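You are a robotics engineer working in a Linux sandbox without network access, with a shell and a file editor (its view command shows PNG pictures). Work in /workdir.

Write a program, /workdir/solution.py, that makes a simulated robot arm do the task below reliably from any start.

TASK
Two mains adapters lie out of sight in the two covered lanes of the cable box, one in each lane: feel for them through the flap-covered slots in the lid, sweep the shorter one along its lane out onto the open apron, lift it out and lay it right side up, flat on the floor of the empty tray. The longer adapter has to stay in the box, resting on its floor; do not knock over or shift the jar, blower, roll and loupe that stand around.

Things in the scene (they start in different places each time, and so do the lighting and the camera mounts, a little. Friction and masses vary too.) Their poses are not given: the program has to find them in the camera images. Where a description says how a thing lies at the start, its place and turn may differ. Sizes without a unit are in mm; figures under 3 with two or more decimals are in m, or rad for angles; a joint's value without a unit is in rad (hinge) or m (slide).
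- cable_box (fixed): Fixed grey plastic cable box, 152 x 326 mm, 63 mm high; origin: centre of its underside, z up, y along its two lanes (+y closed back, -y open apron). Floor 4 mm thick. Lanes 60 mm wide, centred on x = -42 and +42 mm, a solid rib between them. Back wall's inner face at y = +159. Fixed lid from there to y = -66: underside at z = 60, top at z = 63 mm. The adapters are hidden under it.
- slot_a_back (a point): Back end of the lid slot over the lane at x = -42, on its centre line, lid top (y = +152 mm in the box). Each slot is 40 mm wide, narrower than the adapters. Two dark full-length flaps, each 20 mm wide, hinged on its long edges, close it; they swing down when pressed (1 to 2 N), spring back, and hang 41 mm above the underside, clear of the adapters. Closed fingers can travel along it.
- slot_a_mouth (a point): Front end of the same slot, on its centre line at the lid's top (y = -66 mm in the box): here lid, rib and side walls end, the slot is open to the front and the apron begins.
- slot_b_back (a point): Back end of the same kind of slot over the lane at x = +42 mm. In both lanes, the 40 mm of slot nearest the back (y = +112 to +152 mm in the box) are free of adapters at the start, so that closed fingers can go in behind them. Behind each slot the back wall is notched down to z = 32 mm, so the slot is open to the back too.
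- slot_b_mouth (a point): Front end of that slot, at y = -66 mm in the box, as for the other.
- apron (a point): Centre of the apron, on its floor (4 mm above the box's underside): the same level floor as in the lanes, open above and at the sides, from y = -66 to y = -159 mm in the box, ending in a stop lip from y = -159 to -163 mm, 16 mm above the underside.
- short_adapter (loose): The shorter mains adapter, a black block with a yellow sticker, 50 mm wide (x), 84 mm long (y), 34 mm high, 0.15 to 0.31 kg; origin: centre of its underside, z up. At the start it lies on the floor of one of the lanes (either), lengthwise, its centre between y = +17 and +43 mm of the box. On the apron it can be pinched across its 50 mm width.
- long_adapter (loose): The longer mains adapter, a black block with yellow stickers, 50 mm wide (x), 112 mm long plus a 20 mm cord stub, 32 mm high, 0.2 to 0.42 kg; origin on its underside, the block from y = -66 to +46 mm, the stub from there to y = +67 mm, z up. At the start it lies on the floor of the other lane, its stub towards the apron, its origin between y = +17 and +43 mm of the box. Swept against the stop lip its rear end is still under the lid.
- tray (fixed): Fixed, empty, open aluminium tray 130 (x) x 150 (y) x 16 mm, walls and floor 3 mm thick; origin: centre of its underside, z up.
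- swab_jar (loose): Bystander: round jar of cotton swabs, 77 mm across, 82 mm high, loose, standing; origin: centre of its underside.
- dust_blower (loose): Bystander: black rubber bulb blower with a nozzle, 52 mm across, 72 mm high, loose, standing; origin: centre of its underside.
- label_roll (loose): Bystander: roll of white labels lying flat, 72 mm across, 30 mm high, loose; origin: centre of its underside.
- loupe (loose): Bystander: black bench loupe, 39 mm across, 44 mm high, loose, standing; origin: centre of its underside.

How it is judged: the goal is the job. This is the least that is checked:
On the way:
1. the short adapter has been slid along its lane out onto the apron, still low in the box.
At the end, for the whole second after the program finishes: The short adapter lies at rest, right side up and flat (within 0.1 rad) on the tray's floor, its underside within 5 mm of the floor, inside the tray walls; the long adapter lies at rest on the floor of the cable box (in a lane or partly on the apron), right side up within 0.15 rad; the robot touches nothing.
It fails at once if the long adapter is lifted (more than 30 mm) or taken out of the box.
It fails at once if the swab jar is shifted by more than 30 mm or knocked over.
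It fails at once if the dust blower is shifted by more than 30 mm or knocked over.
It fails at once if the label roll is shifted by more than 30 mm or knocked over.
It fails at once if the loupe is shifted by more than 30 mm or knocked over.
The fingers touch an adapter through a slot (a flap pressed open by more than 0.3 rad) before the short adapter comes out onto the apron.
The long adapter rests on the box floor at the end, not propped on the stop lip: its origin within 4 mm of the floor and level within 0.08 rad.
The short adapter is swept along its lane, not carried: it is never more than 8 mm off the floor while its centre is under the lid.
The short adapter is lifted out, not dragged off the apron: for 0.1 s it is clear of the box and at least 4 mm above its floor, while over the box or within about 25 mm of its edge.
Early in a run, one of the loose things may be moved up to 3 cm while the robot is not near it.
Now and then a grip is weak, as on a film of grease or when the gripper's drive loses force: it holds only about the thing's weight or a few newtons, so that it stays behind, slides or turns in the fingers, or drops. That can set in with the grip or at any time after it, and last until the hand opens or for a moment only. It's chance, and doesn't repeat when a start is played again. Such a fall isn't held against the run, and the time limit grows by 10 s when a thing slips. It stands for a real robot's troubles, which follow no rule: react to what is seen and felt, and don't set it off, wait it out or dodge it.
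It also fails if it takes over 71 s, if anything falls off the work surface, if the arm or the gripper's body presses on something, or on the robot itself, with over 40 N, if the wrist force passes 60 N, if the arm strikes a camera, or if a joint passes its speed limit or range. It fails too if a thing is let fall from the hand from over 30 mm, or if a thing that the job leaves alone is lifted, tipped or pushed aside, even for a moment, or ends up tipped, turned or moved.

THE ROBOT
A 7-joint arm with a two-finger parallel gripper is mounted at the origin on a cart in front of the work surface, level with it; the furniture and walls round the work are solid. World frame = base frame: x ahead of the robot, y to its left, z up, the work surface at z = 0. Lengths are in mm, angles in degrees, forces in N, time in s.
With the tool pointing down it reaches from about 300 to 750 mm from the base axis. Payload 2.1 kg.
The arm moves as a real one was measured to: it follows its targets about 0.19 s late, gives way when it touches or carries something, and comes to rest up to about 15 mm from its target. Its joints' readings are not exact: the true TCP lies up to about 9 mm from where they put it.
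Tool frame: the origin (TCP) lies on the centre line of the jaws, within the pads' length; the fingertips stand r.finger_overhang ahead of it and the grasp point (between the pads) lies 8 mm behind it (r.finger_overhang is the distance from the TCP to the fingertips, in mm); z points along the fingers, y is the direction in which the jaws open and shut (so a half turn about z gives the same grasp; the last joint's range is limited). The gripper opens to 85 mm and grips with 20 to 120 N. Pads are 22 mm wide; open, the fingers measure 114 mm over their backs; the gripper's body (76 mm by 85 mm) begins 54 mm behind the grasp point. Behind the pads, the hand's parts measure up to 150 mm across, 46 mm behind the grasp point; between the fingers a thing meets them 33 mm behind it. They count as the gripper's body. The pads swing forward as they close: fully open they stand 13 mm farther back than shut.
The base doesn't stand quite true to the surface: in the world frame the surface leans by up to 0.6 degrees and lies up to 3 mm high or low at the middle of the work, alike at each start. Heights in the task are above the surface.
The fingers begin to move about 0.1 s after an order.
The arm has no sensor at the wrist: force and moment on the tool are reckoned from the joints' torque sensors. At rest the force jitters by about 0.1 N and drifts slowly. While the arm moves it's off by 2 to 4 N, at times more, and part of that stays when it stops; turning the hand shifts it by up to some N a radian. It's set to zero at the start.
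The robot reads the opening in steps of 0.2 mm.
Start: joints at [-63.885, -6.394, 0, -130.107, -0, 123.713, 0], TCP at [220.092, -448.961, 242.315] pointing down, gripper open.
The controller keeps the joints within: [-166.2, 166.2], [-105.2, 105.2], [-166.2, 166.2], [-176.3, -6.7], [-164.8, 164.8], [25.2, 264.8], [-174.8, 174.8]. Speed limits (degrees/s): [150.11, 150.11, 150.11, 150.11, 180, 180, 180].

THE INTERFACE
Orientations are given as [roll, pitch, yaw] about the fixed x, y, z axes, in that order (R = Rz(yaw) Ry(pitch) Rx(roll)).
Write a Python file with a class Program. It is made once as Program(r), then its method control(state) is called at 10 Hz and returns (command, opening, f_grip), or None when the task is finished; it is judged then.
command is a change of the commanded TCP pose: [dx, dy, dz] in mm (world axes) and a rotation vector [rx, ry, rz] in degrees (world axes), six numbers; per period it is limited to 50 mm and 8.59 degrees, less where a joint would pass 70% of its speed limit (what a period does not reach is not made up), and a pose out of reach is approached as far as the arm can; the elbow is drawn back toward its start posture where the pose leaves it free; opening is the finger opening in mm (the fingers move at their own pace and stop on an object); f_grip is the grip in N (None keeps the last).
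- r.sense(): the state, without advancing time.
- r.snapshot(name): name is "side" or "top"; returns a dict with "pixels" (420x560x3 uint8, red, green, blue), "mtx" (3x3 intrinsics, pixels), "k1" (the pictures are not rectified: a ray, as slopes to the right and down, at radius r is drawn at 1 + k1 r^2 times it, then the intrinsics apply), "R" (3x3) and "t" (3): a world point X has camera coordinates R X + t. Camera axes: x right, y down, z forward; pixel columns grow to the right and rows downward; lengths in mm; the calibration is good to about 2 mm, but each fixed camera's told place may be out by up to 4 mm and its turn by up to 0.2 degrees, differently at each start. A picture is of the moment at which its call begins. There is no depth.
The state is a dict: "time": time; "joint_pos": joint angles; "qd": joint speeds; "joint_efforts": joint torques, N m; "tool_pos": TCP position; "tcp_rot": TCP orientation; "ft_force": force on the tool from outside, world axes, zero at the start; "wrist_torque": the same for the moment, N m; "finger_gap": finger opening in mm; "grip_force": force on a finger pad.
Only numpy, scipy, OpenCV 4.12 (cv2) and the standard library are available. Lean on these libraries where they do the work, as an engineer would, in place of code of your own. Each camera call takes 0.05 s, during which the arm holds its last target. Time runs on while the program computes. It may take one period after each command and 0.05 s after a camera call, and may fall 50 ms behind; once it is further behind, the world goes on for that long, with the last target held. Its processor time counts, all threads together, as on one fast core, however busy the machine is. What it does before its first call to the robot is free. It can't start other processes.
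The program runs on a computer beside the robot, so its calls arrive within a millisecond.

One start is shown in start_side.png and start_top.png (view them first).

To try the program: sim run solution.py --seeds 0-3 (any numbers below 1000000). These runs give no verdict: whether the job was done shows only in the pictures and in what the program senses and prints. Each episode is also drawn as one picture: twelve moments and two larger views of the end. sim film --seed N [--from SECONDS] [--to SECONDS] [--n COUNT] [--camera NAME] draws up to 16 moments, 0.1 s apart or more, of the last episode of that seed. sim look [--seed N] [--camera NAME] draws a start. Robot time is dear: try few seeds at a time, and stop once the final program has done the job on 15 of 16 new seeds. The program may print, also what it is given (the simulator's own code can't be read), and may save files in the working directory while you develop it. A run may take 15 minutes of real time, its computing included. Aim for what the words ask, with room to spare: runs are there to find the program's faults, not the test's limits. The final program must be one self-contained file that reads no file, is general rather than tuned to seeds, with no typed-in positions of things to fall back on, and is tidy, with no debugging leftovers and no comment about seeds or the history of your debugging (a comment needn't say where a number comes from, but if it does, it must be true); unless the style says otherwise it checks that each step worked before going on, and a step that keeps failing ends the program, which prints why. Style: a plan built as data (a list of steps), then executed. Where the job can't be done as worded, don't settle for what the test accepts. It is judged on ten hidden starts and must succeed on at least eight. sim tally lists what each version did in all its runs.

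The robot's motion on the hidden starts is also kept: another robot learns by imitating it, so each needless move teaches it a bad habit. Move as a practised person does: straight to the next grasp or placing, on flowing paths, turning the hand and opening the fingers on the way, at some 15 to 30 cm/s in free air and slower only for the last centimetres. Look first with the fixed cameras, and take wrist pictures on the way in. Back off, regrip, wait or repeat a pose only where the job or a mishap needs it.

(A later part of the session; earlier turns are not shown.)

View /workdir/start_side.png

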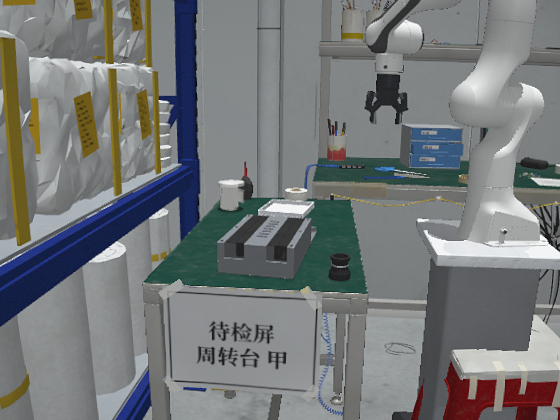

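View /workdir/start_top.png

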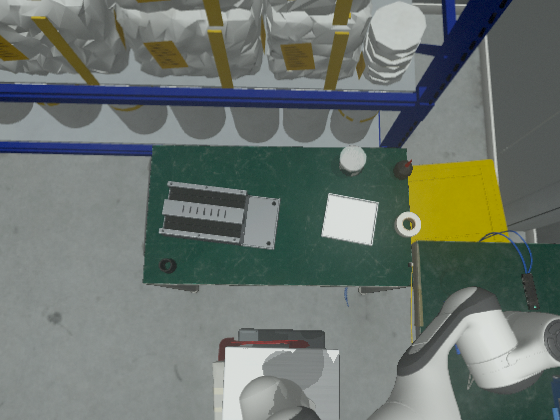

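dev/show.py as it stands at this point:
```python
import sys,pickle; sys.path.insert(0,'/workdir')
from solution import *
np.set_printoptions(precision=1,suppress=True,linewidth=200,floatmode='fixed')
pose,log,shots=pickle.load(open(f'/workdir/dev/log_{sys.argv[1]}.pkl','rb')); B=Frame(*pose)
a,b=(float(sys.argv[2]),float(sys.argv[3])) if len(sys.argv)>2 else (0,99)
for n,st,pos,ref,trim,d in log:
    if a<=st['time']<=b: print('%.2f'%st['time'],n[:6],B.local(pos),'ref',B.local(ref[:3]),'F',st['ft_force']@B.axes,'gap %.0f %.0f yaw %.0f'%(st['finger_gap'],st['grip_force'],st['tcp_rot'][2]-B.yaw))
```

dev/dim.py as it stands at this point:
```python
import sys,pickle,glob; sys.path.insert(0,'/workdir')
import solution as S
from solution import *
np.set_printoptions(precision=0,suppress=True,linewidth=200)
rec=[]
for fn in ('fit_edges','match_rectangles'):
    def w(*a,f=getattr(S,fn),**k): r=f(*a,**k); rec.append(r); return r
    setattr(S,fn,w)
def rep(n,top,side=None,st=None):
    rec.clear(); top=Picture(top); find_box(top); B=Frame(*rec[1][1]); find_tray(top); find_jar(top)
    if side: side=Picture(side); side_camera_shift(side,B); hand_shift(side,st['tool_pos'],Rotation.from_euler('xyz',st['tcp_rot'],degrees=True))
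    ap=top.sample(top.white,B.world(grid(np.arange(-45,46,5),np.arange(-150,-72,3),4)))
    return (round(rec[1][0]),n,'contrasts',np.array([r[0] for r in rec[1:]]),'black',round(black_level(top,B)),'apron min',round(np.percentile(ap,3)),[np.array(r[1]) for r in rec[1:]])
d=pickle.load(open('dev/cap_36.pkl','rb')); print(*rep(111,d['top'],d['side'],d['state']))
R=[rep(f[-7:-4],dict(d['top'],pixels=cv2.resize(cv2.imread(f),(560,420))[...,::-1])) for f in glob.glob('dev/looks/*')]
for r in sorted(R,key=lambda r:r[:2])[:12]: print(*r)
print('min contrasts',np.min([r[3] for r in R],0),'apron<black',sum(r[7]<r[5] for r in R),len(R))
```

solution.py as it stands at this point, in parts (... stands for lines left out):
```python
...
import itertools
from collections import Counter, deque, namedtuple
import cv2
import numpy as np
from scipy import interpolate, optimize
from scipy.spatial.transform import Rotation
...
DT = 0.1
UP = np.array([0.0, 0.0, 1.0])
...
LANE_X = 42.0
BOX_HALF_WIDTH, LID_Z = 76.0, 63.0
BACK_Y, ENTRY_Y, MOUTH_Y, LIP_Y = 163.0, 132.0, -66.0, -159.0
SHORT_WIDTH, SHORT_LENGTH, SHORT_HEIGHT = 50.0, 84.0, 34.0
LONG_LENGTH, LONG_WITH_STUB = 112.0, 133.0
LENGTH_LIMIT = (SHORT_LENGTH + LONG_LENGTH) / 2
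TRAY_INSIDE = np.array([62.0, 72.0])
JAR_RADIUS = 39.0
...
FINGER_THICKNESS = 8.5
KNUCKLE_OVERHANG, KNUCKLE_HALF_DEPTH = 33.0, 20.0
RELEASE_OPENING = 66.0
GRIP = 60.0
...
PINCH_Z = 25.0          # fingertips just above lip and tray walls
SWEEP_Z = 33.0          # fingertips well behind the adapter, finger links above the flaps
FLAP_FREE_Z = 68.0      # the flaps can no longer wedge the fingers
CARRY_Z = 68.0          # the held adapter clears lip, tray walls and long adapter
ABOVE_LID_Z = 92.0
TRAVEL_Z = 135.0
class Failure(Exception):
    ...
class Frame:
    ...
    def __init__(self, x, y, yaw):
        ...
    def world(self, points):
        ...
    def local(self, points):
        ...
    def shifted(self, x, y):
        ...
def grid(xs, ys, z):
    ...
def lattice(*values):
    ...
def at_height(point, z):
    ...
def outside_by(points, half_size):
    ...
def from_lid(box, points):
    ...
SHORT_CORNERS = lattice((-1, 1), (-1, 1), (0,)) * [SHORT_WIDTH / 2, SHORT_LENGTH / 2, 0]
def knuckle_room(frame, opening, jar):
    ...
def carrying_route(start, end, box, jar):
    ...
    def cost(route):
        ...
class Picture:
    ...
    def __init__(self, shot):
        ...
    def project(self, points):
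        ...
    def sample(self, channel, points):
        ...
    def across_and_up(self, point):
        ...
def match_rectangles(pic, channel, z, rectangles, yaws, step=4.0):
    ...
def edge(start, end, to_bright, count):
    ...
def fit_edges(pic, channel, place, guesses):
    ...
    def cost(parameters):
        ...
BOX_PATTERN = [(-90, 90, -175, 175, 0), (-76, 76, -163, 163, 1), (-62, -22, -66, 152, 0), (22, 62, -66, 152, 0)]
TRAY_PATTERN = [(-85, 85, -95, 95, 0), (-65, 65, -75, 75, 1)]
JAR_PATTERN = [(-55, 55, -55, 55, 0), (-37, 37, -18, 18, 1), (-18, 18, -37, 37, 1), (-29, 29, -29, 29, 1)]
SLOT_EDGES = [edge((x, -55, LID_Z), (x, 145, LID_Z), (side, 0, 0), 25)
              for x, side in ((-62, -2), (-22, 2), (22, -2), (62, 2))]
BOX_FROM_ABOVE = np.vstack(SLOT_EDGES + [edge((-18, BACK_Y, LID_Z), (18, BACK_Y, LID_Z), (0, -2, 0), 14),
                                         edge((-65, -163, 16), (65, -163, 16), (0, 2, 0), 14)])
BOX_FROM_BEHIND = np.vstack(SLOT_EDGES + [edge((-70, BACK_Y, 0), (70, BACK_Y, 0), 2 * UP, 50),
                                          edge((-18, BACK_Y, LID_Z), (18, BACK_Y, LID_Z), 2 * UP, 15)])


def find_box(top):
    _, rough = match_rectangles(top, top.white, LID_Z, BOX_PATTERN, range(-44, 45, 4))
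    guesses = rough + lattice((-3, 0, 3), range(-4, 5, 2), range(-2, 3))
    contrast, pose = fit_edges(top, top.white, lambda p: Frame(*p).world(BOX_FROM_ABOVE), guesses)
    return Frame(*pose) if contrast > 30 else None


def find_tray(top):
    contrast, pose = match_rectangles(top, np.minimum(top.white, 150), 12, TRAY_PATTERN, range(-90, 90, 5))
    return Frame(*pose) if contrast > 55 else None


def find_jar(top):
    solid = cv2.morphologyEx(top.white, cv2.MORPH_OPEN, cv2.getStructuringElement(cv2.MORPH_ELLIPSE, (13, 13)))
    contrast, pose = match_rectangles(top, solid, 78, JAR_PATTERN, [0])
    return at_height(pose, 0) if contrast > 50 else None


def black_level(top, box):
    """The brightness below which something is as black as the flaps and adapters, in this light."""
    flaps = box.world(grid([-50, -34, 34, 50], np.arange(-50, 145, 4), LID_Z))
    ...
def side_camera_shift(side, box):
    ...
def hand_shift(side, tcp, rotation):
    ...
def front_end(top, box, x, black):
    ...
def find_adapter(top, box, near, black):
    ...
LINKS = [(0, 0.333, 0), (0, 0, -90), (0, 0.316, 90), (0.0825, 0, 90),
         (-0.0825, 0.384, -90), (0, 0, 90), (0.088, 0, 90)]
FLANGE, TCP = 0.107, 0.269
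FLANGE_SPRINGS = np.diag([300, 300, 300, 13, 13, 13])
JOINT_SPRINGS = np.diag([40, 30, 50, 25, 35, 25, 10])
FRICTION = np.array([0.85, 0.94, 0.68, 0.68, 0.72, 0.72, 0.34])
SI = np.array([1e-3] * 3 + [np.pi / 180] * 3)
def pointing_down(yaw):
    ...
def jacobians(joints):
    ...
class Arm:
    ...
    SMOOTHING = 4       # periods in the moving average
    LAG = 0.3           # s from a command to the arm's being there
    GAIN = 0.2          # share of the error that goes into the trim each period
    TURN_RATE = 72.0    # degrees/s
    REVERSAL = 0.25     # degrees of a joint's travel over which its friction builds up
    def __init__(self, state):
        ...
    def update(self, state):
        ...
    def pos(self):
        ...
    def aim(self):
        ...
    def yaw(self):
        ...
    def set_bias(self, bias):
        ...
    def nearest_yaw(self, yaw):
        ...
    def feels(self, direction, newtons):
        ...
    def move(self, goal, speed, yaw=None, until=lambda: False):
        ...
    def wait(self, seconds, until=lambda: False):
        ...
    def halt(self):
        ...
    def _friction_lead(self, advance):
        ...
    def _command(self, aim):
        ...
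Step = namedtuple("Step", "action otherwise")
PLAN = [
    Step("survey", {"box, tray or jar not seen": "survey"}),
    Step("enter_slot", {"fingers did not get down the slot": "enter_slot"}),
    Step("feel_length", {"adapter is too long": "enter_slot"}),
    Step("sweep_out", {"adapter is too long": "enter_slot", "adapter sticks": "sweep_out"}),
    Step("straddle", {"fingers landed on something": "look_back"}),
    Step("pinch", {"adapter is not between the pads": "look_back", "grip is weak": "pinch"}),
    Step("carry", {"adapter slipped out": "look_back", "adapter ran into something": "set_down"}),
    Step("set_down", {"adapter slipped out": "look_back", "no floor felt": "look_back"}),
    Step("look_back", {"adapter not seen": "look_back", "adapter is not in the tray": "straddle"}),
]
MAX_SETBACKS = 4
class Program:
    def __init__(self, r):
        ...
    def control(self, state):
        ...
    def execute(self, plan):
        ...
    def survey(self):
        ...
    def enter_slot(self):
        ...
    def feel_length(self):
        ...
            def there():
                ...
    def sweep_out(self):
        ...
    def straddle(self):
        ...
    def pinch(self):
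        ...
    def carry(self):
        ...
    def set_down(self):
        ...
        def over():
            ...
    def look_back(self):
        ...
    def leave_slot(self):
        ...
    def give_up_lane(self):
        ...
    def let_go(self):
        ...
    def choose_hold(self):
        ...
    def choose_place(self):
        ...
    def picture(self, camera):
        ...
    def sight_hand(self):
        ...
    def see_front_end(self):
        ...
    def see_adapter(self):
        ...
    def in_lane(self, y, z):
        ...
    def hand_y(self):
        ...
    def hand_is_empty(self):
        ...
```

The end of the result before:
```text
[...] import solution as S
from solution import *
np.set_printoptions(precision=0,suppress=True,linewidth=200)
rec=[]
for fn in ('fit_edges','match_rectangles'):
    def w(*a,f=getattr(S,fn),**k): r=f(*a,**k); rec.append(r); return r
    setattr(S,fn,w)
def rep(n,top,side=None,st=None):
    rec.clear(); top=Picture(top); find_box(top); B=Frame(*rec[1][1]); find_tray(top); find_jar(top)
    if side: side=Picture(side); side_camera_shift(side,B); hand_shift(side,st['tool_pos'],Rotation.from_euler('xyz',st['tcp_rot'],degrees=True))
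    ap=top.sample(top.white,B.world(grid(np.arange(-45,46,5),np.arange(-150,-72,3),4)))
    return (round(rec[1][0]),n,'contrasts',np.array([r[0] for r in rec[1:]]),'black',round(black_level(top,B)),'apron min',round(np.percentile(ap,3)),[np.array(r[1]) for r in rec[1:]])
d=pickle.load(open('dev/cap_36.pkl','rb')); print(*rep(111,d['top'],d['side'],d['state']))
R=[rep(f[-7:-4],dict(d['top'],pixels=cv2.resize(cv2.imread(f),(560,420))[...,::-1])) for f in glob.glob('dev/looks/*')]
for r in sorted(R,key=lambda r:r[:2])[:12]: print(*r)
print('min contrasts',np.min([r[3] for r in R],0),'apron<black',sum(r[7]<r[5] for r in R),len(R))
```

```bash
cd /workdir && cat > dev/dim2.py <<'E'
import sys,pickle,glob,time; sys.path.insert(0,'/workdir')
from solution import *
np.set_printoptions(precision=0,suppress=True,linewidth=200)
d=pickle.load(open('dev/cap_36.pkl','rb'))
P=[(f[-7:-4],dict(d['top'],pixels=cv2.resize(cv2.imread(f),(560,420))[...,::-1])) for f in sorted(glob.glob('dev/looks/*'))]
P+=[('c%d'%i,pickle.load(open(f'dev/cap_{i}.pkl','rb'))['top']) for i in range(37)]
V={'raw':lambda w:w,'clip90':lambda w:np.minimum(w,90),'clip70':lambda w:np.minimum(w,70),'log':lambda w:np.log(w+15)}
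for gain in (1,0.7,0.5,1.4):
  res={k:[] for k in V}
  for n,s in P:
    top=Picture(dict(s,pixels=np.clip(s['pixels']*float(gain),0,255)))
    for k,f in V.items():
        sc,rough=match_rectangles(top,f(top.white).astype(np.float32),LID_Z,BOX_PATTERN,range(-44,45,4))
        g=rough+lattice((-3,0,3),range(-4,5,2),range(-2,3))
        c,p=fit_edges(top,top.white,lambda p:Frame(*p).world(BOX_FROM_ABOVE),g)
        res[k].append((c,*p))
  A=np.array([res[k] for k in V]); best=A[A[:,:,0].argmax(0),np.arange(A.shape[1])]
  print('gain',gain,'best min contrast',best[:,0].min())
  for k,a in zip(V,A):
    bad=np.abs(a[:,1:]-best[:,1:]).max(1)>1.5
    print('  ',k,[(P[i][0],np.round(a[i]-best[i]).tolist()) for i in np.where(bad)[0]][:6],bad.sum())
E
python3 dev/dim2.py
```

```bash
cd /workdir && sed -n 330,442p solution.py
```

```text
gain 1 best min contrast 44.72117614746094
   raw [('203', [-46.0, 3.0, -182.0, 11.0]), ('206', [-43.0, 118.0, -186.0, -21.0]), ('214', [-9.0, -3.0, 9.0, -0.0]), ('217', [-5.0, -1.0, 7.0, 0.0]), ('223', [-39.0, -83.0, -293.0, 47.0]), ('224', [-2.0, 1.0, 6.0, 0.0])] 12
   clip90 [('201', [-6.0, -1.0, 7.0, 0.0]), ('210', [-3.0, -1.0, 7.0, 0.0]), ('221', [-3.0, -1.0, 7.0, 0.0]), ('223', [-3.0, 1.0, 10.0, -0.0]), ('227', [-8.0, -3.0, 12.0, -0.0]), ('232', [-2.0, 0.0, 7.0, 0.0])] 8
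   clip70 [('201', [-6.0, -1.0, 7.0, 0.0]), ('210', [-3.0, -1.0, 7.0, 0.0]), ('221', [-3.0, -1.0, 7.0, 0.0]), ('222', [-3.0, -2.0, 7.0, 0.0]), ('227', [-8.0, -3.0, 12.0, -0.0]), ('257', [-3.0, -3.0, 7.0, -0.0])] 9
   log [('201', [-6.0, -1.0, 7.0, 0.0]), ('210', [-3.0, -1.0, 7.0, 0.0]), ('214', [-9.0, -3.0, 9.0, -0.0]), ('221', [-3.0, -1.0, 7.0, 0.0]), ('223', [-3.0, 1.0, 10.0, -0.0]), ('224', [-2.0, 1.0, 6.0, 0.0])] 9
gain 0.7 best min contrast 29.316072463989258
   raw [('203', [-33.0, 3.0, -182.0, 11.0]), ('206', [-30.0, 118.0, -186.0, -21.0]), ('214', [-6.0, -3.0, 9.0, -0.0]), ('217', [-3.0, -1.0, 7.0, 0.0]), ('223', [-25.0, -84.0, -303.0, 47.0]), ('224', [-1.0, 1.0, 6.0, 0.0])] 11
   clip90 [('201', [-4.0, -1.0, 7.0, 0.0]), ('210', [-2.0, -1.0, 7.0, 0.0]), ('214', [-6.0, -3.0, 9.0, -0.0]), ('217', [-3.0, -1.0, 7.0, 0.0]), ('224', [-1.0, 1.0, 6.0, 0.0]), ('247', [-3.0, 1.0, 4.0, 0.0])] 7
   clip70 [('201', [-4.0, -1.0, 7.0, 0.0]), ('210', [-2.0, -1.0, 7.0, 0.0]), ('221', [-2.0, -1.0, 7.0, 0.0]), ('257', [-2.0, -3.0, 7.0, -0.0]), ('259', [-2.0, 1.0, 7.0, -0.0]), ('c1', [-11.0, -2.0, 8.0, -0.0])] 6
   log [('201', [-4.0, -1.0, 7.0, 0.0]), ('210', [-2.0, -1.0, 7.0, 0.0]), ('214', [-6.0, -3.0, 9.0, -0.0]), ('217', [-3.0, -1.0, 7.0, 0.0]), ('221', [-2.0, -1.0, 7.0, 0.0]), ('224', [-1.0, 1.0, 6.0, 0.0])] 8
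gain 0.5 best min contrast 20.940052032470703
   raw [('203', [-23.0, 3.0, -182.0, 11.0]), ('206', [-22.0, 118.0, -186.0, -21.0]), ('223', [-18.0, -84.0, -303.0, 47.0]), ('226', [-1.0, 1.0, 8.0, -0.0]), ('234', [-27.0, -120.0, -186.0, 22.0]), ('250', [-30.0, -92.0, -281.0, -40.0])] 7
   clip90 [('226', [-1.0, 1.0, 8.0, -0.0]), ('234', [-27.0, -120.0, -186.0, 22.0]), ('c36', [-31.0, -86.0, -213.0, -45.0])] 3
   clip70 [('201', [-3.0, -1.0, 7.0, 0.0]), ('210', [-2.0, -1.0, 7.0, 0.0]), ('226', [-1.0, 1.0, 8.0, -0.0]), ('259', [-2.0, 1.0, 7.0, -0.0])] 4
   log [('201', [-3.0, -1.0, 7.0, 0.0]), ('210', [-2.0, -1.0, 7.0, 0.0]), ('234', [-25.0, -68.0, -152.0, -1.0]), ('257', [-1.0, -3.0, 7.0, -0.0]), ('259', [-2.0, 1.0, 7.0, -0.0])] 5
gain 1.4 best min contrast 62.609642028808594
   raw [('216', [-5.0, 1.0, 7.0, -0.0]), ('217', [-7.0, -1.0, 7.0, 0.0]), ('223', [-4.0, 1.0, 10.0, -0.0]), ('224', [-3.0, 1.0, 6.0, 0.0]), ('226', [-2.0, 1.0, 8.0, -0.0]), ('232', [-3.0, 0.0, 7.0, 0.0])] 9
   clip90 [('201', [-8.0, -1.0, 7.0, 0.0]), ('210', [-5.0, -1.0, 7.0, 0.0]), ('214', [-53.0, -29.0, 103.0, -0.0]), ('216', [-5.0, 1.0, 7.0, -0.0]), ('217', [-16.0, -2.0, 13.0, 0.0]), ('220', [-51.0, -47.0, 144.0, -1.0])] 15
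   clip70 [('200', [-105.0, 112.0, -525.0, 45.0]), ('201', [-53.0, -24.0, 143.0, 0.0]), ('204', [-98.0, 183.0, -537.0, 52.0]), ('206', [-62.0, 104.0, -479.0, -51.0]), ('207', [-70.0, 118.0, -460.0, 32.0]), ('208', [-67.0, -8.0, 124.0, 1.0])] 73
   log [('201', [-8.0, -1.0, 7.0, 0.0]), ('210', [-5.0, -1.0, 7.0, 0.0]), ('216', [-5.0, 1.0, 7.0, -0.0]), ('221', [-5.0, -1.0, 7.0, 0.0]), ('223', [-4.0, 1.0, 10.0, -0.0]), ('224', [-3.0, 1.0, 6.0, 0.0])] 9
```

```text
    def __init__(self, state):
        self.forces = deque(maxlen=3)
        self.update(state)
        self.bias, self.trim, self.tilt_trim = np.zeros(3), np.zeros(3), np.zeros(3)
        self.sent_pos, self.sent_rotation = self.pos, self.rotation
        self.opening = self.gap
        self.halt()

    def update(self, state):
        self.state, self.gap = state, state["finger_gap"]
        self.rotation = Rotation.from_euler("xyz", state["tcp_rot"], degrees=True)
        self.forces.append(np.asarray(state["ft_force"]))

    @property
    def pos(self):
        return self.state["tool_pos"] + self.bias

    @property
    def aim(self):
        return self.aims[-1][:3]

    @property
    def yaw(self):
        return self.aims[-1][3]

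    def set_bias(self, bias):
        """Take the true TCP to lie this far from where the joints put it."""
        change = np.append(bias - self.bias, 0)
        self.past = deque([(time, pose + change) for time, pose in self.past], self.past.maxlen)
        self.bias = bias

    def nearest_yaw(self, yaw):
        """The half turn of yaw that is nearest to the hand's and well within the last joint's range."""
        bearing = np.degrees(np.arctan2(self.pos[1], self.pos[0]))
        turns = [turn for turn in yaw + 180 * np.arange(-3, 4) if abs(turn - bearing) < 135]
        return min(turns, key=lambda turn: abs(turn - self.yaw))

    def feels(self, direction, newtons):
        """A condition: the force along direction has grown by this much from now."""
        before = np.mean(self.forces, 0)
        return lambda: (self.forces[-1] - before) @ direction > newtons

    def move(self, goal, speed, yaw=None, until=lambda: False):
        start, end = self.aims[-1], np.append(goal, self.yaw if yaw is None else yaw)
        seconds = max(np.linalg.norm((end - start)[:3]) / speed, abs(end[3] - start[3]) / self.TURN_RATE)
        for aim in np.linspace(start, end, max(1, round(seconds / DT)) + 1)[1:]:
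            if until():
                return True
            yield self._command(aim)
        return until()

    def wait(self, seconds, until=lambda: False):
        for _ in range(round(seconds / DT)):
            if until():
                return True
            yield self._command(self.aims[-1])
        return until()

    def halt(self):
        """Give up the present move and stay where the hand is."""
        pose = np.append(self.pos, self.state["tcp_rot"][2])
        self.aims = deque([pose] * self.SMOOTHING, self.SMOOTHING)
        self.past = deque([(self.state["time"] - ago, pose) for ago in (1.0, DT)], 8)
        self.joint_ways = np.zeros(7)

    def _friction_lead(self, advance):
        """How far the target must lead for the springs to balance the friction of the joints that move."""
        flange, tcp = jacobians(self.state["joint_pos"])
        joint_steps = np.degrees(np.linalg.pinv(tcp) @ (advance * SI))
        self.joint_ways = np.clip(self.joint_ways + joint_steps / self.REVERSAL, -1, 1)
        stiffness = flange.T @ FLANGE_SPRINGS @ flange + JOINT_SPRINGS
        return tcp @ np.linalg.solve(stiffness, FRICTION * self.joint_ways) / SI

    def _command(self, aim):
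        now = self.state["time"]
        times, poses = zip(*self.past)
        due = interpolate.interp1d(times, poses, axis=0)(np.clip(now - self.LAG, times[0], times[-1]))
        self.trim = np.clip(self.trim + self.GAIN * np.clip(due[:3] - self.pos, -3, 3), -15, 15)
        tilt = (pointing_down(due[3]) * self.rotation.inv()).as_rotvec(degrees=True)
        self.tilt_trim = np.clip(self.tilt_trim + 0.1 * tilt, -3, 3)

        self.aims.append(aim)
        pose = np.mean(self.aims, 0)
        self.past.append((now, pose))
        advance = pose - poses[-1]
        lead = self._friction_lead(np.r_[advance[:3], 0, 0, advance[3]])

        shift = pose[:3] - self.bias + self.trim + lead[:3] - self.sent_pos
        shift *= min(1, 49 / max(np.linalg.norm(shift), 1))
        rotation = Rotation.from_rotvec(self.tilt_trim + lead[3:], degrees=True) * pointing_down(pose[3])
        turn = (rotation * self.sent_rotation.inv()).as_rotvec(degrees=True)
        self.sent_pos, self.sent_rotation = self.sent_pos + shift, rotation
        return np.append(shift, turn), self.opening, GRIP


# ---------------------------------------------------------------- the job

# A step's action returns nothing when the plan goes straight on, or else what it found,
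# which `otherwise` maps to the step to go on with.
Step = namedtuple("Step", "action otherwise")

PLAN = [
    Step("survey", {"box, tray or jar not seen": "survey"}),
    Step("enter_slot", {"fingers did not get down the slot": "enter_slot"}),
    Step("feel_length", {"adapter is too long": "enter_slot"}),
    Step("sweep_out", {"adapter is too long": "enter_slot", "adapter sticks": "sweep_out"}),
    Step("straddle", {"fingers landed on something": "look_back"}),
    Step("pinch", {"adapter is not between the pads": "look_back", "grip is weak": "pinch"}),
    Step("carry", {"adapter slipped out": "look_back", "adapter ran into something": "set_down"}),
    Step("set_down", {"adapter slipped out": "look_back", "no floor felt": "look_back"}),
    Step("look_back", {"adapter not seen": "look_back", "adapter is not in the tray": "straddle"}),
]
MAX_SETBACKS = 4
```

```bash
cd /workdir && python3 - <<'E'
s=open('solution.py').read()
old=s[s.index("def find_box(top):"):s.index("def find_tray(top):")]
new='''def find_box(top):
    """Pose of the box. It is also sought with highlights clipped, as in dim light the tray outshines it."""
    rough = [match_rectangles(top, np.minimum(top.white, ceiling), LID_Z, BOX_PATTERN, range(-44, 45, 4))[1]
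             for ceiling in (255, 70)]
    guesses = np.vstack([pose + lattice((-3, 0, 3), range(-4, 5, 2), range(-2, 3)) for pose in rough])

    def place(pose):
        return Frame(*pose).world(BOX_FROM_ABOVE)

    _, pose = fit_edges(top, top.white, place, guesses)
    along_lanes = np.arange(-16, 17)[:, None] * Frame(*pose).axes[:, 1]
    contrast, pose = fit_edges(top, top.white, place, pose + along_lanes)
    return Frame(*pose) if contrast > 22 else None


'''
open('dev/sol_v15.py','w').write(s)
open('solution.py','w').write(s.replace(old,new))
E
cat > dev/dim3.py <<'E'
import sys,pickle,glob,time; sys.path.insert(0,'/workdir'); sys.path.insert(0,'/workdir/dev')
import sol_v15 as O
from solution import *
np.set_printoptions(precision=0,suppress=True,linewidth=200)
d=pickle.load(open('dev/cap_36.pkl','rb'))
P=[(f[-7:-4],dict(d['top'],pixels=cv2.resize(cv2.imread(f),(560,420))[...,::-1])) for f in sorted(glob.glob('dev/looks/*'))]
P+=[('c%d'%i,pickle.load(open(f'dev/cap_{i}.pkl','rb'))['top']) for i in range(37)]
T=[];tiles=[]
for n,s in P:
    top=Picture(s); t=time.process_time(); b=find_box(top); T.append(time.process_time()-t); o=O.find_box(top)
    if b is None or o is None or np.abs(b.origin-o.origin).max()>1.5:
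        print(n,b and (b.origin,b.yaw),o and b.local(o.origin))
        g=b.world(grid(np.arange(-100,100,.8),np.arange(-190,190,.8),0)); 
        def rect(z): 
            q=g.copy(); q[...,2]=z; return top.sample(top.value,q)
        im=np.hstack([rect(16)[:,:237],rect(63)[:,237:]]); im=cv2.cvtColor(np.clip(im*1.3,0,255).astype(np.uint8),cv2.COLOR_GRAY2BGR)
        for y in (-163,163): cv2.line(im,(int((y+190)/.8),0),(int((y+190)/.8),60),(0,0,255),1);cv2.line(im,(int((y+190)/.8),115),(int((y+190)/.8),135),(0,0,255),1)
        cv2.putText(im,n,(200,20),0,.6,(0,255,255)); tiles.append(im)
    for gain in (.6,1.4):
        b2=find_box(Picture(dict(s,pixels=np.clip(s['pixels']*gain,0,255))))
        if b2 is None or np.abs(b.origin-b2.origin).max()>1.5: print('  gain',gain,n,b2 and b.local(b2.origin))
print(np.mean(T),max(T))
while len(tiles)%3: tiles.append(tiles[0]*0)
cv2.imwrite('dev/boxes.png',np.vstack([np.hstack(tiles[i:i+3]) for i in range(0,len(tiles),3)]))
E
python3 dev/dim3.py
```

```text
201 (array([572.,  67.,   0.]), 9.27253965383198) [ 0. 12.  0.]
203 (array([559., 212.,   0.]), 19.43911728373501) None
206 (array([440., 139.,   0.]), 4.3998902912769955) None
207 (array([534., 126.,   0.]), 6.8950053228932475) [0. 7. 0.]
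208 (array([529.,  72.,   0.]), 3.601050540222686) [0. 8. 0.]
210 (array([610.,  72.,   0.]), 11.953465367976964) [-0.  6.  0.]
211 (array([470., 156.,   0.]), 2.4559254141246414) [0. 8. 0.]
212 (array([600.,  74.,   0.]), -1.1685686938120172) [0. 8. 0.]
214 (array([588.,  11.,   0.]), 15.82005574732747) [ 0. 10.  0.]
216 (array([598.,  47.,   0.]), -9.33531068951122) [-0.  7.  0.]
217 (array([583., 188.,   0.]), 7.819532010835015) [0. 7. 0.]
218 (array([510.,  93.,   0.]), 7.690905253022793) [0. 7. 0.]
220 (array([580.,  21.,   0.]), 18.20015331691392) [ 0. 14.  0.]
221 (array([563.,  50.,   0.]), 11.532432468250242) [-0.  8.  0.]
222 (array([585.,  62.,   0.]), 14.68320959444862) [-0.  7.  0.]
223 (array([546., 200.,   0.]), -5.902584266959735) None
224 (array([579., 129.,   0.]), -11.76448096260696) [-0.  6.  0.]
225 (array([571., 121.,   0.]), 11.485938663383816) [-0.  7.  0.]
226 (array([554., 174.,   0.]), -11.176320675086552) [-0.  8.  0.]
232 (array([582., 194.,   0.]), -1.4916928064939758) [0. 7. 0.]
234 (array([592., 158.,   0.]), -1.1116246046757672) None
236 (array([490.,  90.,   0.]), 12.01555496264078) [-0.  9.  0.]
239 (array([548., 124.,   0.]), -1.030302627214228) [-0.  7.  0.]
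242 (array([506., 181.,   0.]), -8.771680389077488) [0. 8. 0.]
243 (array([521.,  86.,   0.]), 7.80041430104659) [-0. 10.  0.]
244 (array([557., 100.,   0.]), 3.8881022950537343) [ 0. 10.  0.]
247 (array([476., 156.,   0.]), -6.4587456506262235) [0. 5. 0.]
248 (array([483., 181.,   0.]), -5.331436780008044) [0. 9. 0.]
249 (array([520., 127.,   0.]), -2.4062728394724466) [0. 9. 0.]
250 (array([598., 193.,   0.]), 12.453687096785545) None
255 (array([510., 113.,   0.]), 3.4096878617969293) [-0.  8.  0.]
257 (array([558.,  66.,   0.]), 19.930501971879284) [0. 9. 0.]
c36 (array([586., 108.,   0.]), 4.431345559365559) None
  gain 1.4 c36 None
0.07155267627835059 0.08033309200000005
```

```bash
cd /workdir && python3 - <<'E'
s=open('solution.py').read()
old=s[s.index("def find_box(top):"):s.index("def find_tray(top):")]
new='''def find_box(top):
    """Pose of the box. It is also sought with the highlights clipped, as the tray can outshine it."""
    rough = [match_rectangles(top, np.minimum(top.white, ceiling), LID_Z, BOX_PATTERN, range(-44, 45, 4))[1]
             for ceiling in (255, 110, 70)]
    guesses = np.vstack([pose + lattice((-3, 0, 3), range(-4, 5, 2), range(-2, 3)) for pose in rough])
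    contrast, pose = fit_edges(top, top.white, lambda p: Frame(*p).world(BOX_FROM_ABOVE), guesses)
    return Frame(*pose) if contrast > 22 else None


'''
open('solution.py','w').write(s.replace(old,new))
E
python3 dev/dim3.py; sed -i 's/rec.clear(); top=Picture(top); find_box(top);/rec.clear(); top=Picture(top); find_box(top); del rec[:2];/' dev/dim.py; python3 dev/dim.py | cut -c1-130
```

```text
203 (array([559., 212.,   0.]), 19.37902319079948) None
206 (array([439., 147.,   0.]), 4.4147277495927355) None
214 (array([588.,  11.,   0.]), 15.812112508110689) [ 0. 10.  0.]
217 (array([583., 188.,   0.]), 7.819532010835015) [0. 7. 0.]
223 (array([547., 210.,   0.]), -5.912086452144283) None
234 (array([592., 158.,   0.]), -1.0521480802754917) None
247 (array([476., 157.,   0.]), -6.451318816655444) [0. 4. 0.]
  gain 0.6 247 [0. 4. 0.]
250 (array([598., 193.,   0.]), 12.453687096785545) None
c36 (array([586., 108.,   0.]), 4.352154252321167) None
0.0929457463092785 0.10680861099999994
67 111 contrasts [ 67. 113. 120.  52.  47.] black 68 apron min 94 [array([586., 108.,   4.]), array([ 436., -196.,   -5.]), array(
42 223 contrasts [ 42. 111. 143.] black 75 apron min 133 [array([547., 210.,  -6.]), array([ 548., -180.,   10.]), array([652., -6
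47 257 contrasts [ 47. 101. 127.] black 70 apron min 134 [array([555.,  74.,  20.]), array([ 436., -160.,    5.]), array([ 700., -
48 206 contrasts [48. 83. 99.] black 76 apron min 135 [array([439., 147.,   4.]), array([ 532., -152.,   20.]), array([696., -72.,
48 212 contrasts [ 48.  87. 109.] black 74 apron min 137 [array([600.,  82.,  -1.]), array([ 480., -204.,  -10.]), array([ 688., -
49 220 contrasts [ 49.  76. 126.] black 80 apron min 73 [array([576.,  35.,  18.]), array([440., -92.,  15.]), array([ 604., -224.
49 221 contrasts [ 49.  80. 121.] black 72 apron min 131 [array([561.,  58.,  11.]), array([ 464., -244.,   15.]), array([ 668., -
53 224 contrasts [ 53.  74. 102.] black 73 apron min 144 [array([581., 135., -12.]), array([ 504., -192.,    5.]), array([ 668., -
53 249 contrasts [ 53.  89. 109.] black 76 apron min 89 [array([521., 135.,  -2.]), array([ 472., -148.,  -10.]), array([688., -84
54 201 contrasts [ 54. 107. 122.] black 70 apron min 162 [array([570.,  79.,   9.]), array([ 436., -184.,   -5.]), array([ 656., -
55 222 contrasts [ 55.  81. 103.] black 75 apron min 140 [array([583.,  68.,  15.]), array([ 460., -204.,   10.]), array([ 676., -
55 226 contrasts [ 55.  85. 101.] black 74 apron min 145 [array([556., 181., -11.]), array([ 564., -164.,   10.]), array([ 680., -
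55 227 contrasts [ 55.  88. 132.] black 76 apron min 138 [array([568.,  50.,  15.]), array([ 452., -168.,   25.]), array([ 660., -
min contrasts [42. 74. 92.] apron<black 1 60
```

```bash
cd /workdir && for s in 111 203 223; do sim run solution.py --seeds $s; done
```

```text
seed 111: ran (17.73 s, 0.13 s of it while the program computed)
  peaks (forces smoothed over 0.04 s; joint_speed as a share of its limit): {'wrist_N': 11.28, 'joint_speed': 0.49}
  printed:
    Done: the short adapter lies in the tray.
seed 111 drawn, picture: /workdir/pics/film_82_111.png
1 run
seed 203: ran (22.14 s, 0.14 s of it while the program computed)
  peaks (forces smoothed over 0.04 s; joint_speed as a share of its limit): {'wrist_N': 11.56, 'joint_speed': 0.46}
  printed:
    7.4 s, feel_length: adapter is too long
    Done: the short adapter lies in the tray.
seed 203 drawn, picture: /workdir/pics/film_83_203.png
1 run
seed 223: ran (22.39 s, 0.14 s of it while the program computed)
  peaks (forces smoothed over 0.04 s; joint_speed as a share of its limit): {'wrist_N': 10.64, 'joint_speed': 0.33}
  printed:
    7.0 s, feel_length: adapter is too long
    Done: the short adapter lies in the tray.
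seed 223 drawn, picture: /workdir/pics/film_84_223.png
1 run
```

View /workdir/pics/film_82_111.png

```bash
cd /workdir && awk 'length>120' solution.py; python3 -m pyflakes solution.py; sim run solution.py --seeds 300-303
```

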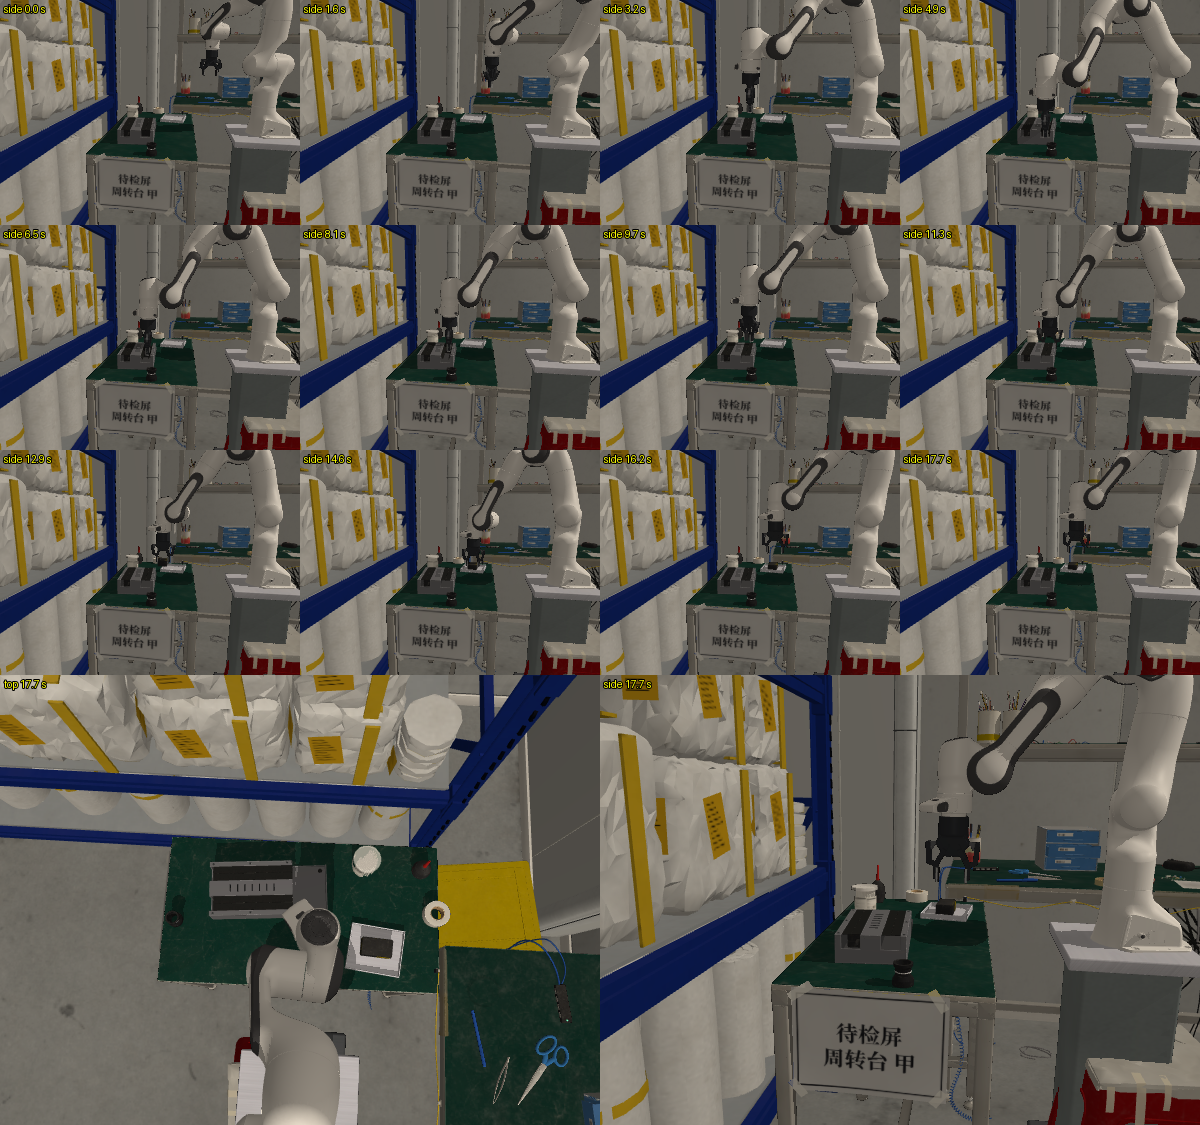

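```text
seed 300: ran (16.93 s, 0.13 s of it while the program computed)
  peaks (forces smoothed over 0.04 s; joint_speed as a share of its limit): {'wrist_N': 13.63, 'joint_speed': 0.48}
  printed:
    Done: the short adapter lies in the tray.
seed 301: ran (21.69 s, 0.14 s of it while the program computed)
  peaks (forces smoothed over 0.04 s; joint_speed as a share of its limit): {'wrist_N': 13.18, 'joint_speed': 0.46}
  printed:
    7.0 s, feel_length: adapter is too long
    Done: the short adapter lies in the tray.
seed 302: ran (17.44 s, 0.14 s of it while the program computed)
  peaks (forces smoothed over 0.04 s; joint_speed as a share of its limit): {'wrist_N': 14.06, 'joint_speed': 0.5}
  printed:
    Done: the short adapter lies in the tray.
seed 303: ran (17.64 s, 0.14 s of it while the program computed)
  peaks (forces smoothed over 0.04 s; joint_speed as a share of its limit): {'wrist_N': 13.94, 'joint_speed': 0.5}
  printed:
    Done: the short adapter lies in the tray.
seed 300 drawn, picture: /workdir/pics/film_88_300.png
seed 301 drawn, picture: /workdir/pics/film_88_301.png
seed 302 drawn, picture: /workdir/pics/film_88_302.png
seed 303 drawn, picture: /workdir/pics/film_88_303.png
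4 run
```

```bash
cd /workdir && sim run solution.py --seeds 304-309 | grep -v drawn
```

```text
seed 304: ran (21.94 s, 0.14 s of it while the program computed)
  peaks (forces smoothed over 0.04 s; joint_speed as a share of its limit): {'wrist_N': 17.05, 'joint_speed': 0.31}
  printed:
    7.2 s, feel_length: adapter is too long
    Done: the short adapter lies in the tray.
seed 305: ran (21.73 s, 0.13 s of it while the program computed)
  peaks (forces smoothed over 0.04 s; joint_speed as a share of its limit): {'wrist_N': 12.49, 'joint_speed': 0.48}
  printed:
    7.2 s, feel_length: adapter is too long
    Done: the short adapter lies in the tray.
seed 306: ran (17.74 s, 0.14 s of it while the program computed)
  peaks (forces smoothed over 0.04 s; joint_speed as a share of its limit): {'wrist_N': 13.6, 'joint_speed': 0.33}
  printed:
    Done: the short adapter lies in the tray.
seed 307: ran (18.34 s, 0.14 s of it while the program computed)
  peaks (forces smoothed over 0.04 s; joint_speed as a share of its limit): {'wrist_N': 11.81, 'joint_speed': 0.49}
  printed:
    Done: the short adapter lies in the tray.
seed 308: ran (17.74 s, 0.14 s of it while the program computed)
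  peaks (forces smoothed over 0.04 s; joint_speed as a share of its limit): {'wrist_N': 11.67, 'joint_speed': 0.51}
  printed:
    Done: the short adapter lies in the tray.
seed 309: ran (17.84 s, 0.14 s of it while the program computed)
  peaks (forces smoothed over 0.04 s; joint_speed as a share of its limit): {'wrist_N': 11.29, 'joint_speed': 0.5}
  printed:
    Done: the short adapter lies in the tray.
6 run
```

```bash
cd /workdir && sim run solution.py --seeds 310-315 | grep -v drawn; sim tally | tail -25; python3 - <<'E'
import cv2,glob,numpy as np,os
T=[]
for s in range(300,316):
    f=max(glob.glob(f'pics/film_*_{s}.png'),key=os.path.getmtime); im=cv2.imread(f)
    t=np.hstack([im[815:1015,140:470],im[835:1035,810:1030]]).copy(); t=cv2.convertScaleAbs(t,alpha=1.3); cv2.putText(t,str(s),(3,16),0,.55,(0,255,255),2); T.append(t)
T+= [T[0]*0]*2
cv2.imwrite('dev/ends.png',np.vstack([np.hstack(T[i:i+3]) for i in range(0,18,3)]))
E
```

View /workdir/dev/ends.png

```text
seed 310: ran (20.89 s, 0.14 s of it while the program computed)
  peaks (forces smoothed over 0.04 s; joint_speed as a share of its limit): {'wrist_N': 9.72, 'joint_speed': 0.47}
  printed:
    6.5 s, feel_length: adapter is too long
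    Done: the short adapter lies in the tray.
seed 311: ran (21.38 s, 0.13 s of it while the program computed)
  peaks (forces smoothed over 0.04 s; joint_speed as a share of its limit): {'wrist_N': 10.74, 'joint_speed': 0.47}
  printed:
    6.5 s, feel_length: adapter is too long
    Done: the short adapter lies in the tray.
seed 312: ran (20.69 s, 0.14 s of it while the program computed)
  peaks (forces smoothed over 0.04 s; joint_speed as a share of its limit): {'wrist_N': 12.17, 'joint_speed': 0.32}
  printed:
    6.5 s, feel_length: adapter is too long
    Done: the short adapter lies in the tray.
seed 313: ran (22.04 s, 0.14 s of it while the program computed)
  peaks (forces smoothed over 0.04 s; joint_speed as a share of its limit): {'wrist_N': 8.25, 'joint_speed': 0.32}
  printed:
    7.0 s, feel_length: adapter is too long
    Done: the short adapter lies in the tray.
seed 314: ran (16.94 s, 0.14 s of it while the program computed)
  peaks (forces smoothed over 0.04 s; joint_speed as a share of its limit): {'wrist_N': 12.07, 'joint_speed': 0.51}
  printed:
    Done: the short adapter lies in the tray.
seed 315: ran (17.04 s, 0.14 s of it while the program computed)
  peaks (forces smoothed over 0.04 s; joint_speed as a share of its limit): {'wrist_N': 11.98, 'joint_speed': 0.51}
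  printed:
    Done: the short adapter lies in the tray.
6 run
versions 1-4: 43 runs
version 5, dev/logged.py: 2 runs, on seeds 1-2; peak wrist force 37 N, highest fall 0 mm, largest shift of a thing to be left alone 0 mm
version 6, dev/logged.py: 4 runs, on seeds 2-5; peak wrist force 17 N, highest fall 0 mm, largest shift of a thing to be left alone 0 mm
version 7, dev/logged.py: 8 runs, on seeds 6-9,16,20,27,30; peak wrist force 14 N, highest fall 0 mm, largest shift of a thing to be left alone 0 mm
version 8, dev/inj_b.py: 1 runs, on seeds 7; peak wrist force 17 N, highest fall 10 mm, largest shift of a thing to be left alone 0 mm
version 9, dev/inj_d.py: 1 runs, on seeds 5; peak wrist force 11 N, highest fall 19 mm, largest shift of a thing to be left alone 0 mm
version 10, dev/inj_a.py: 1 runs, on seeds 6; peak wrist force 12 N, highest fall 0 mm, largest shift of a thing to be left alone 0 mm
version 11, dev/inj_c.py: 1 runs, on seeds 9; peak wrist force 13 N, highest fall 20 mm, largest shift of a thing to be left alone 0 mm
version 12, dev/inj_f.py: 1 runs, on seeds 3; peak wrist force 12 N, highest fall 0 mm, largest shift of a thing to be left alone 0 mm
version 13, dev/logged.py: 2 runs, on seeds 0-1; peak wrist force 12 N, highest fall 0 mm, largest shift of a thing to be left alone 0 mm
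version 14, dev/inj_e.py: 1 runs, on seeds 7; peak wrist force 12 N, highest fall 0 mm, largest shift of a thing to be left alone 0 mm
version 15, solution.py: 16 runs, on seeds 100-115; peak wrist force 13 N, highest fall 0 mm, largest shift of a thing to be left alone 0 mm
version 16, solution.py as it stands: 19 runs, on seeds 111,203,223,300-315; peak wrist force 17 N, highest fall 0 mm, largest shift of a thing to be left alone 0 mm
```

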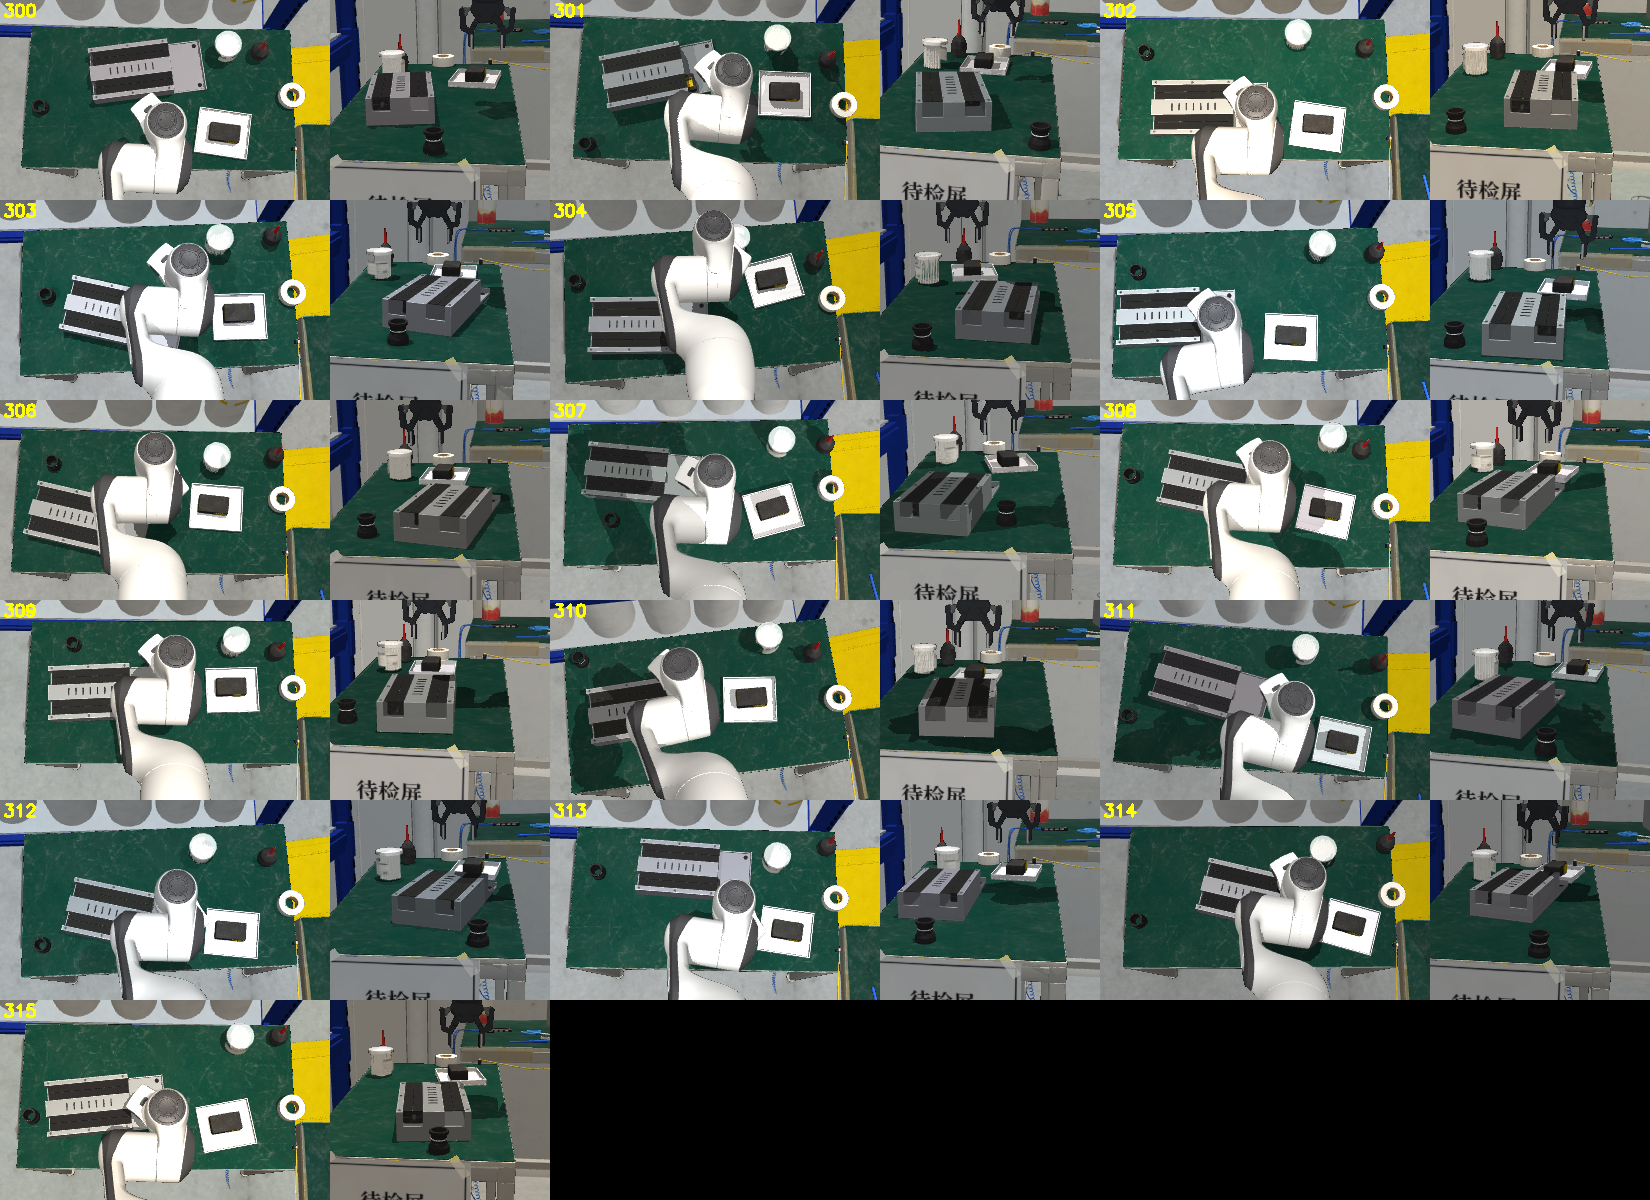

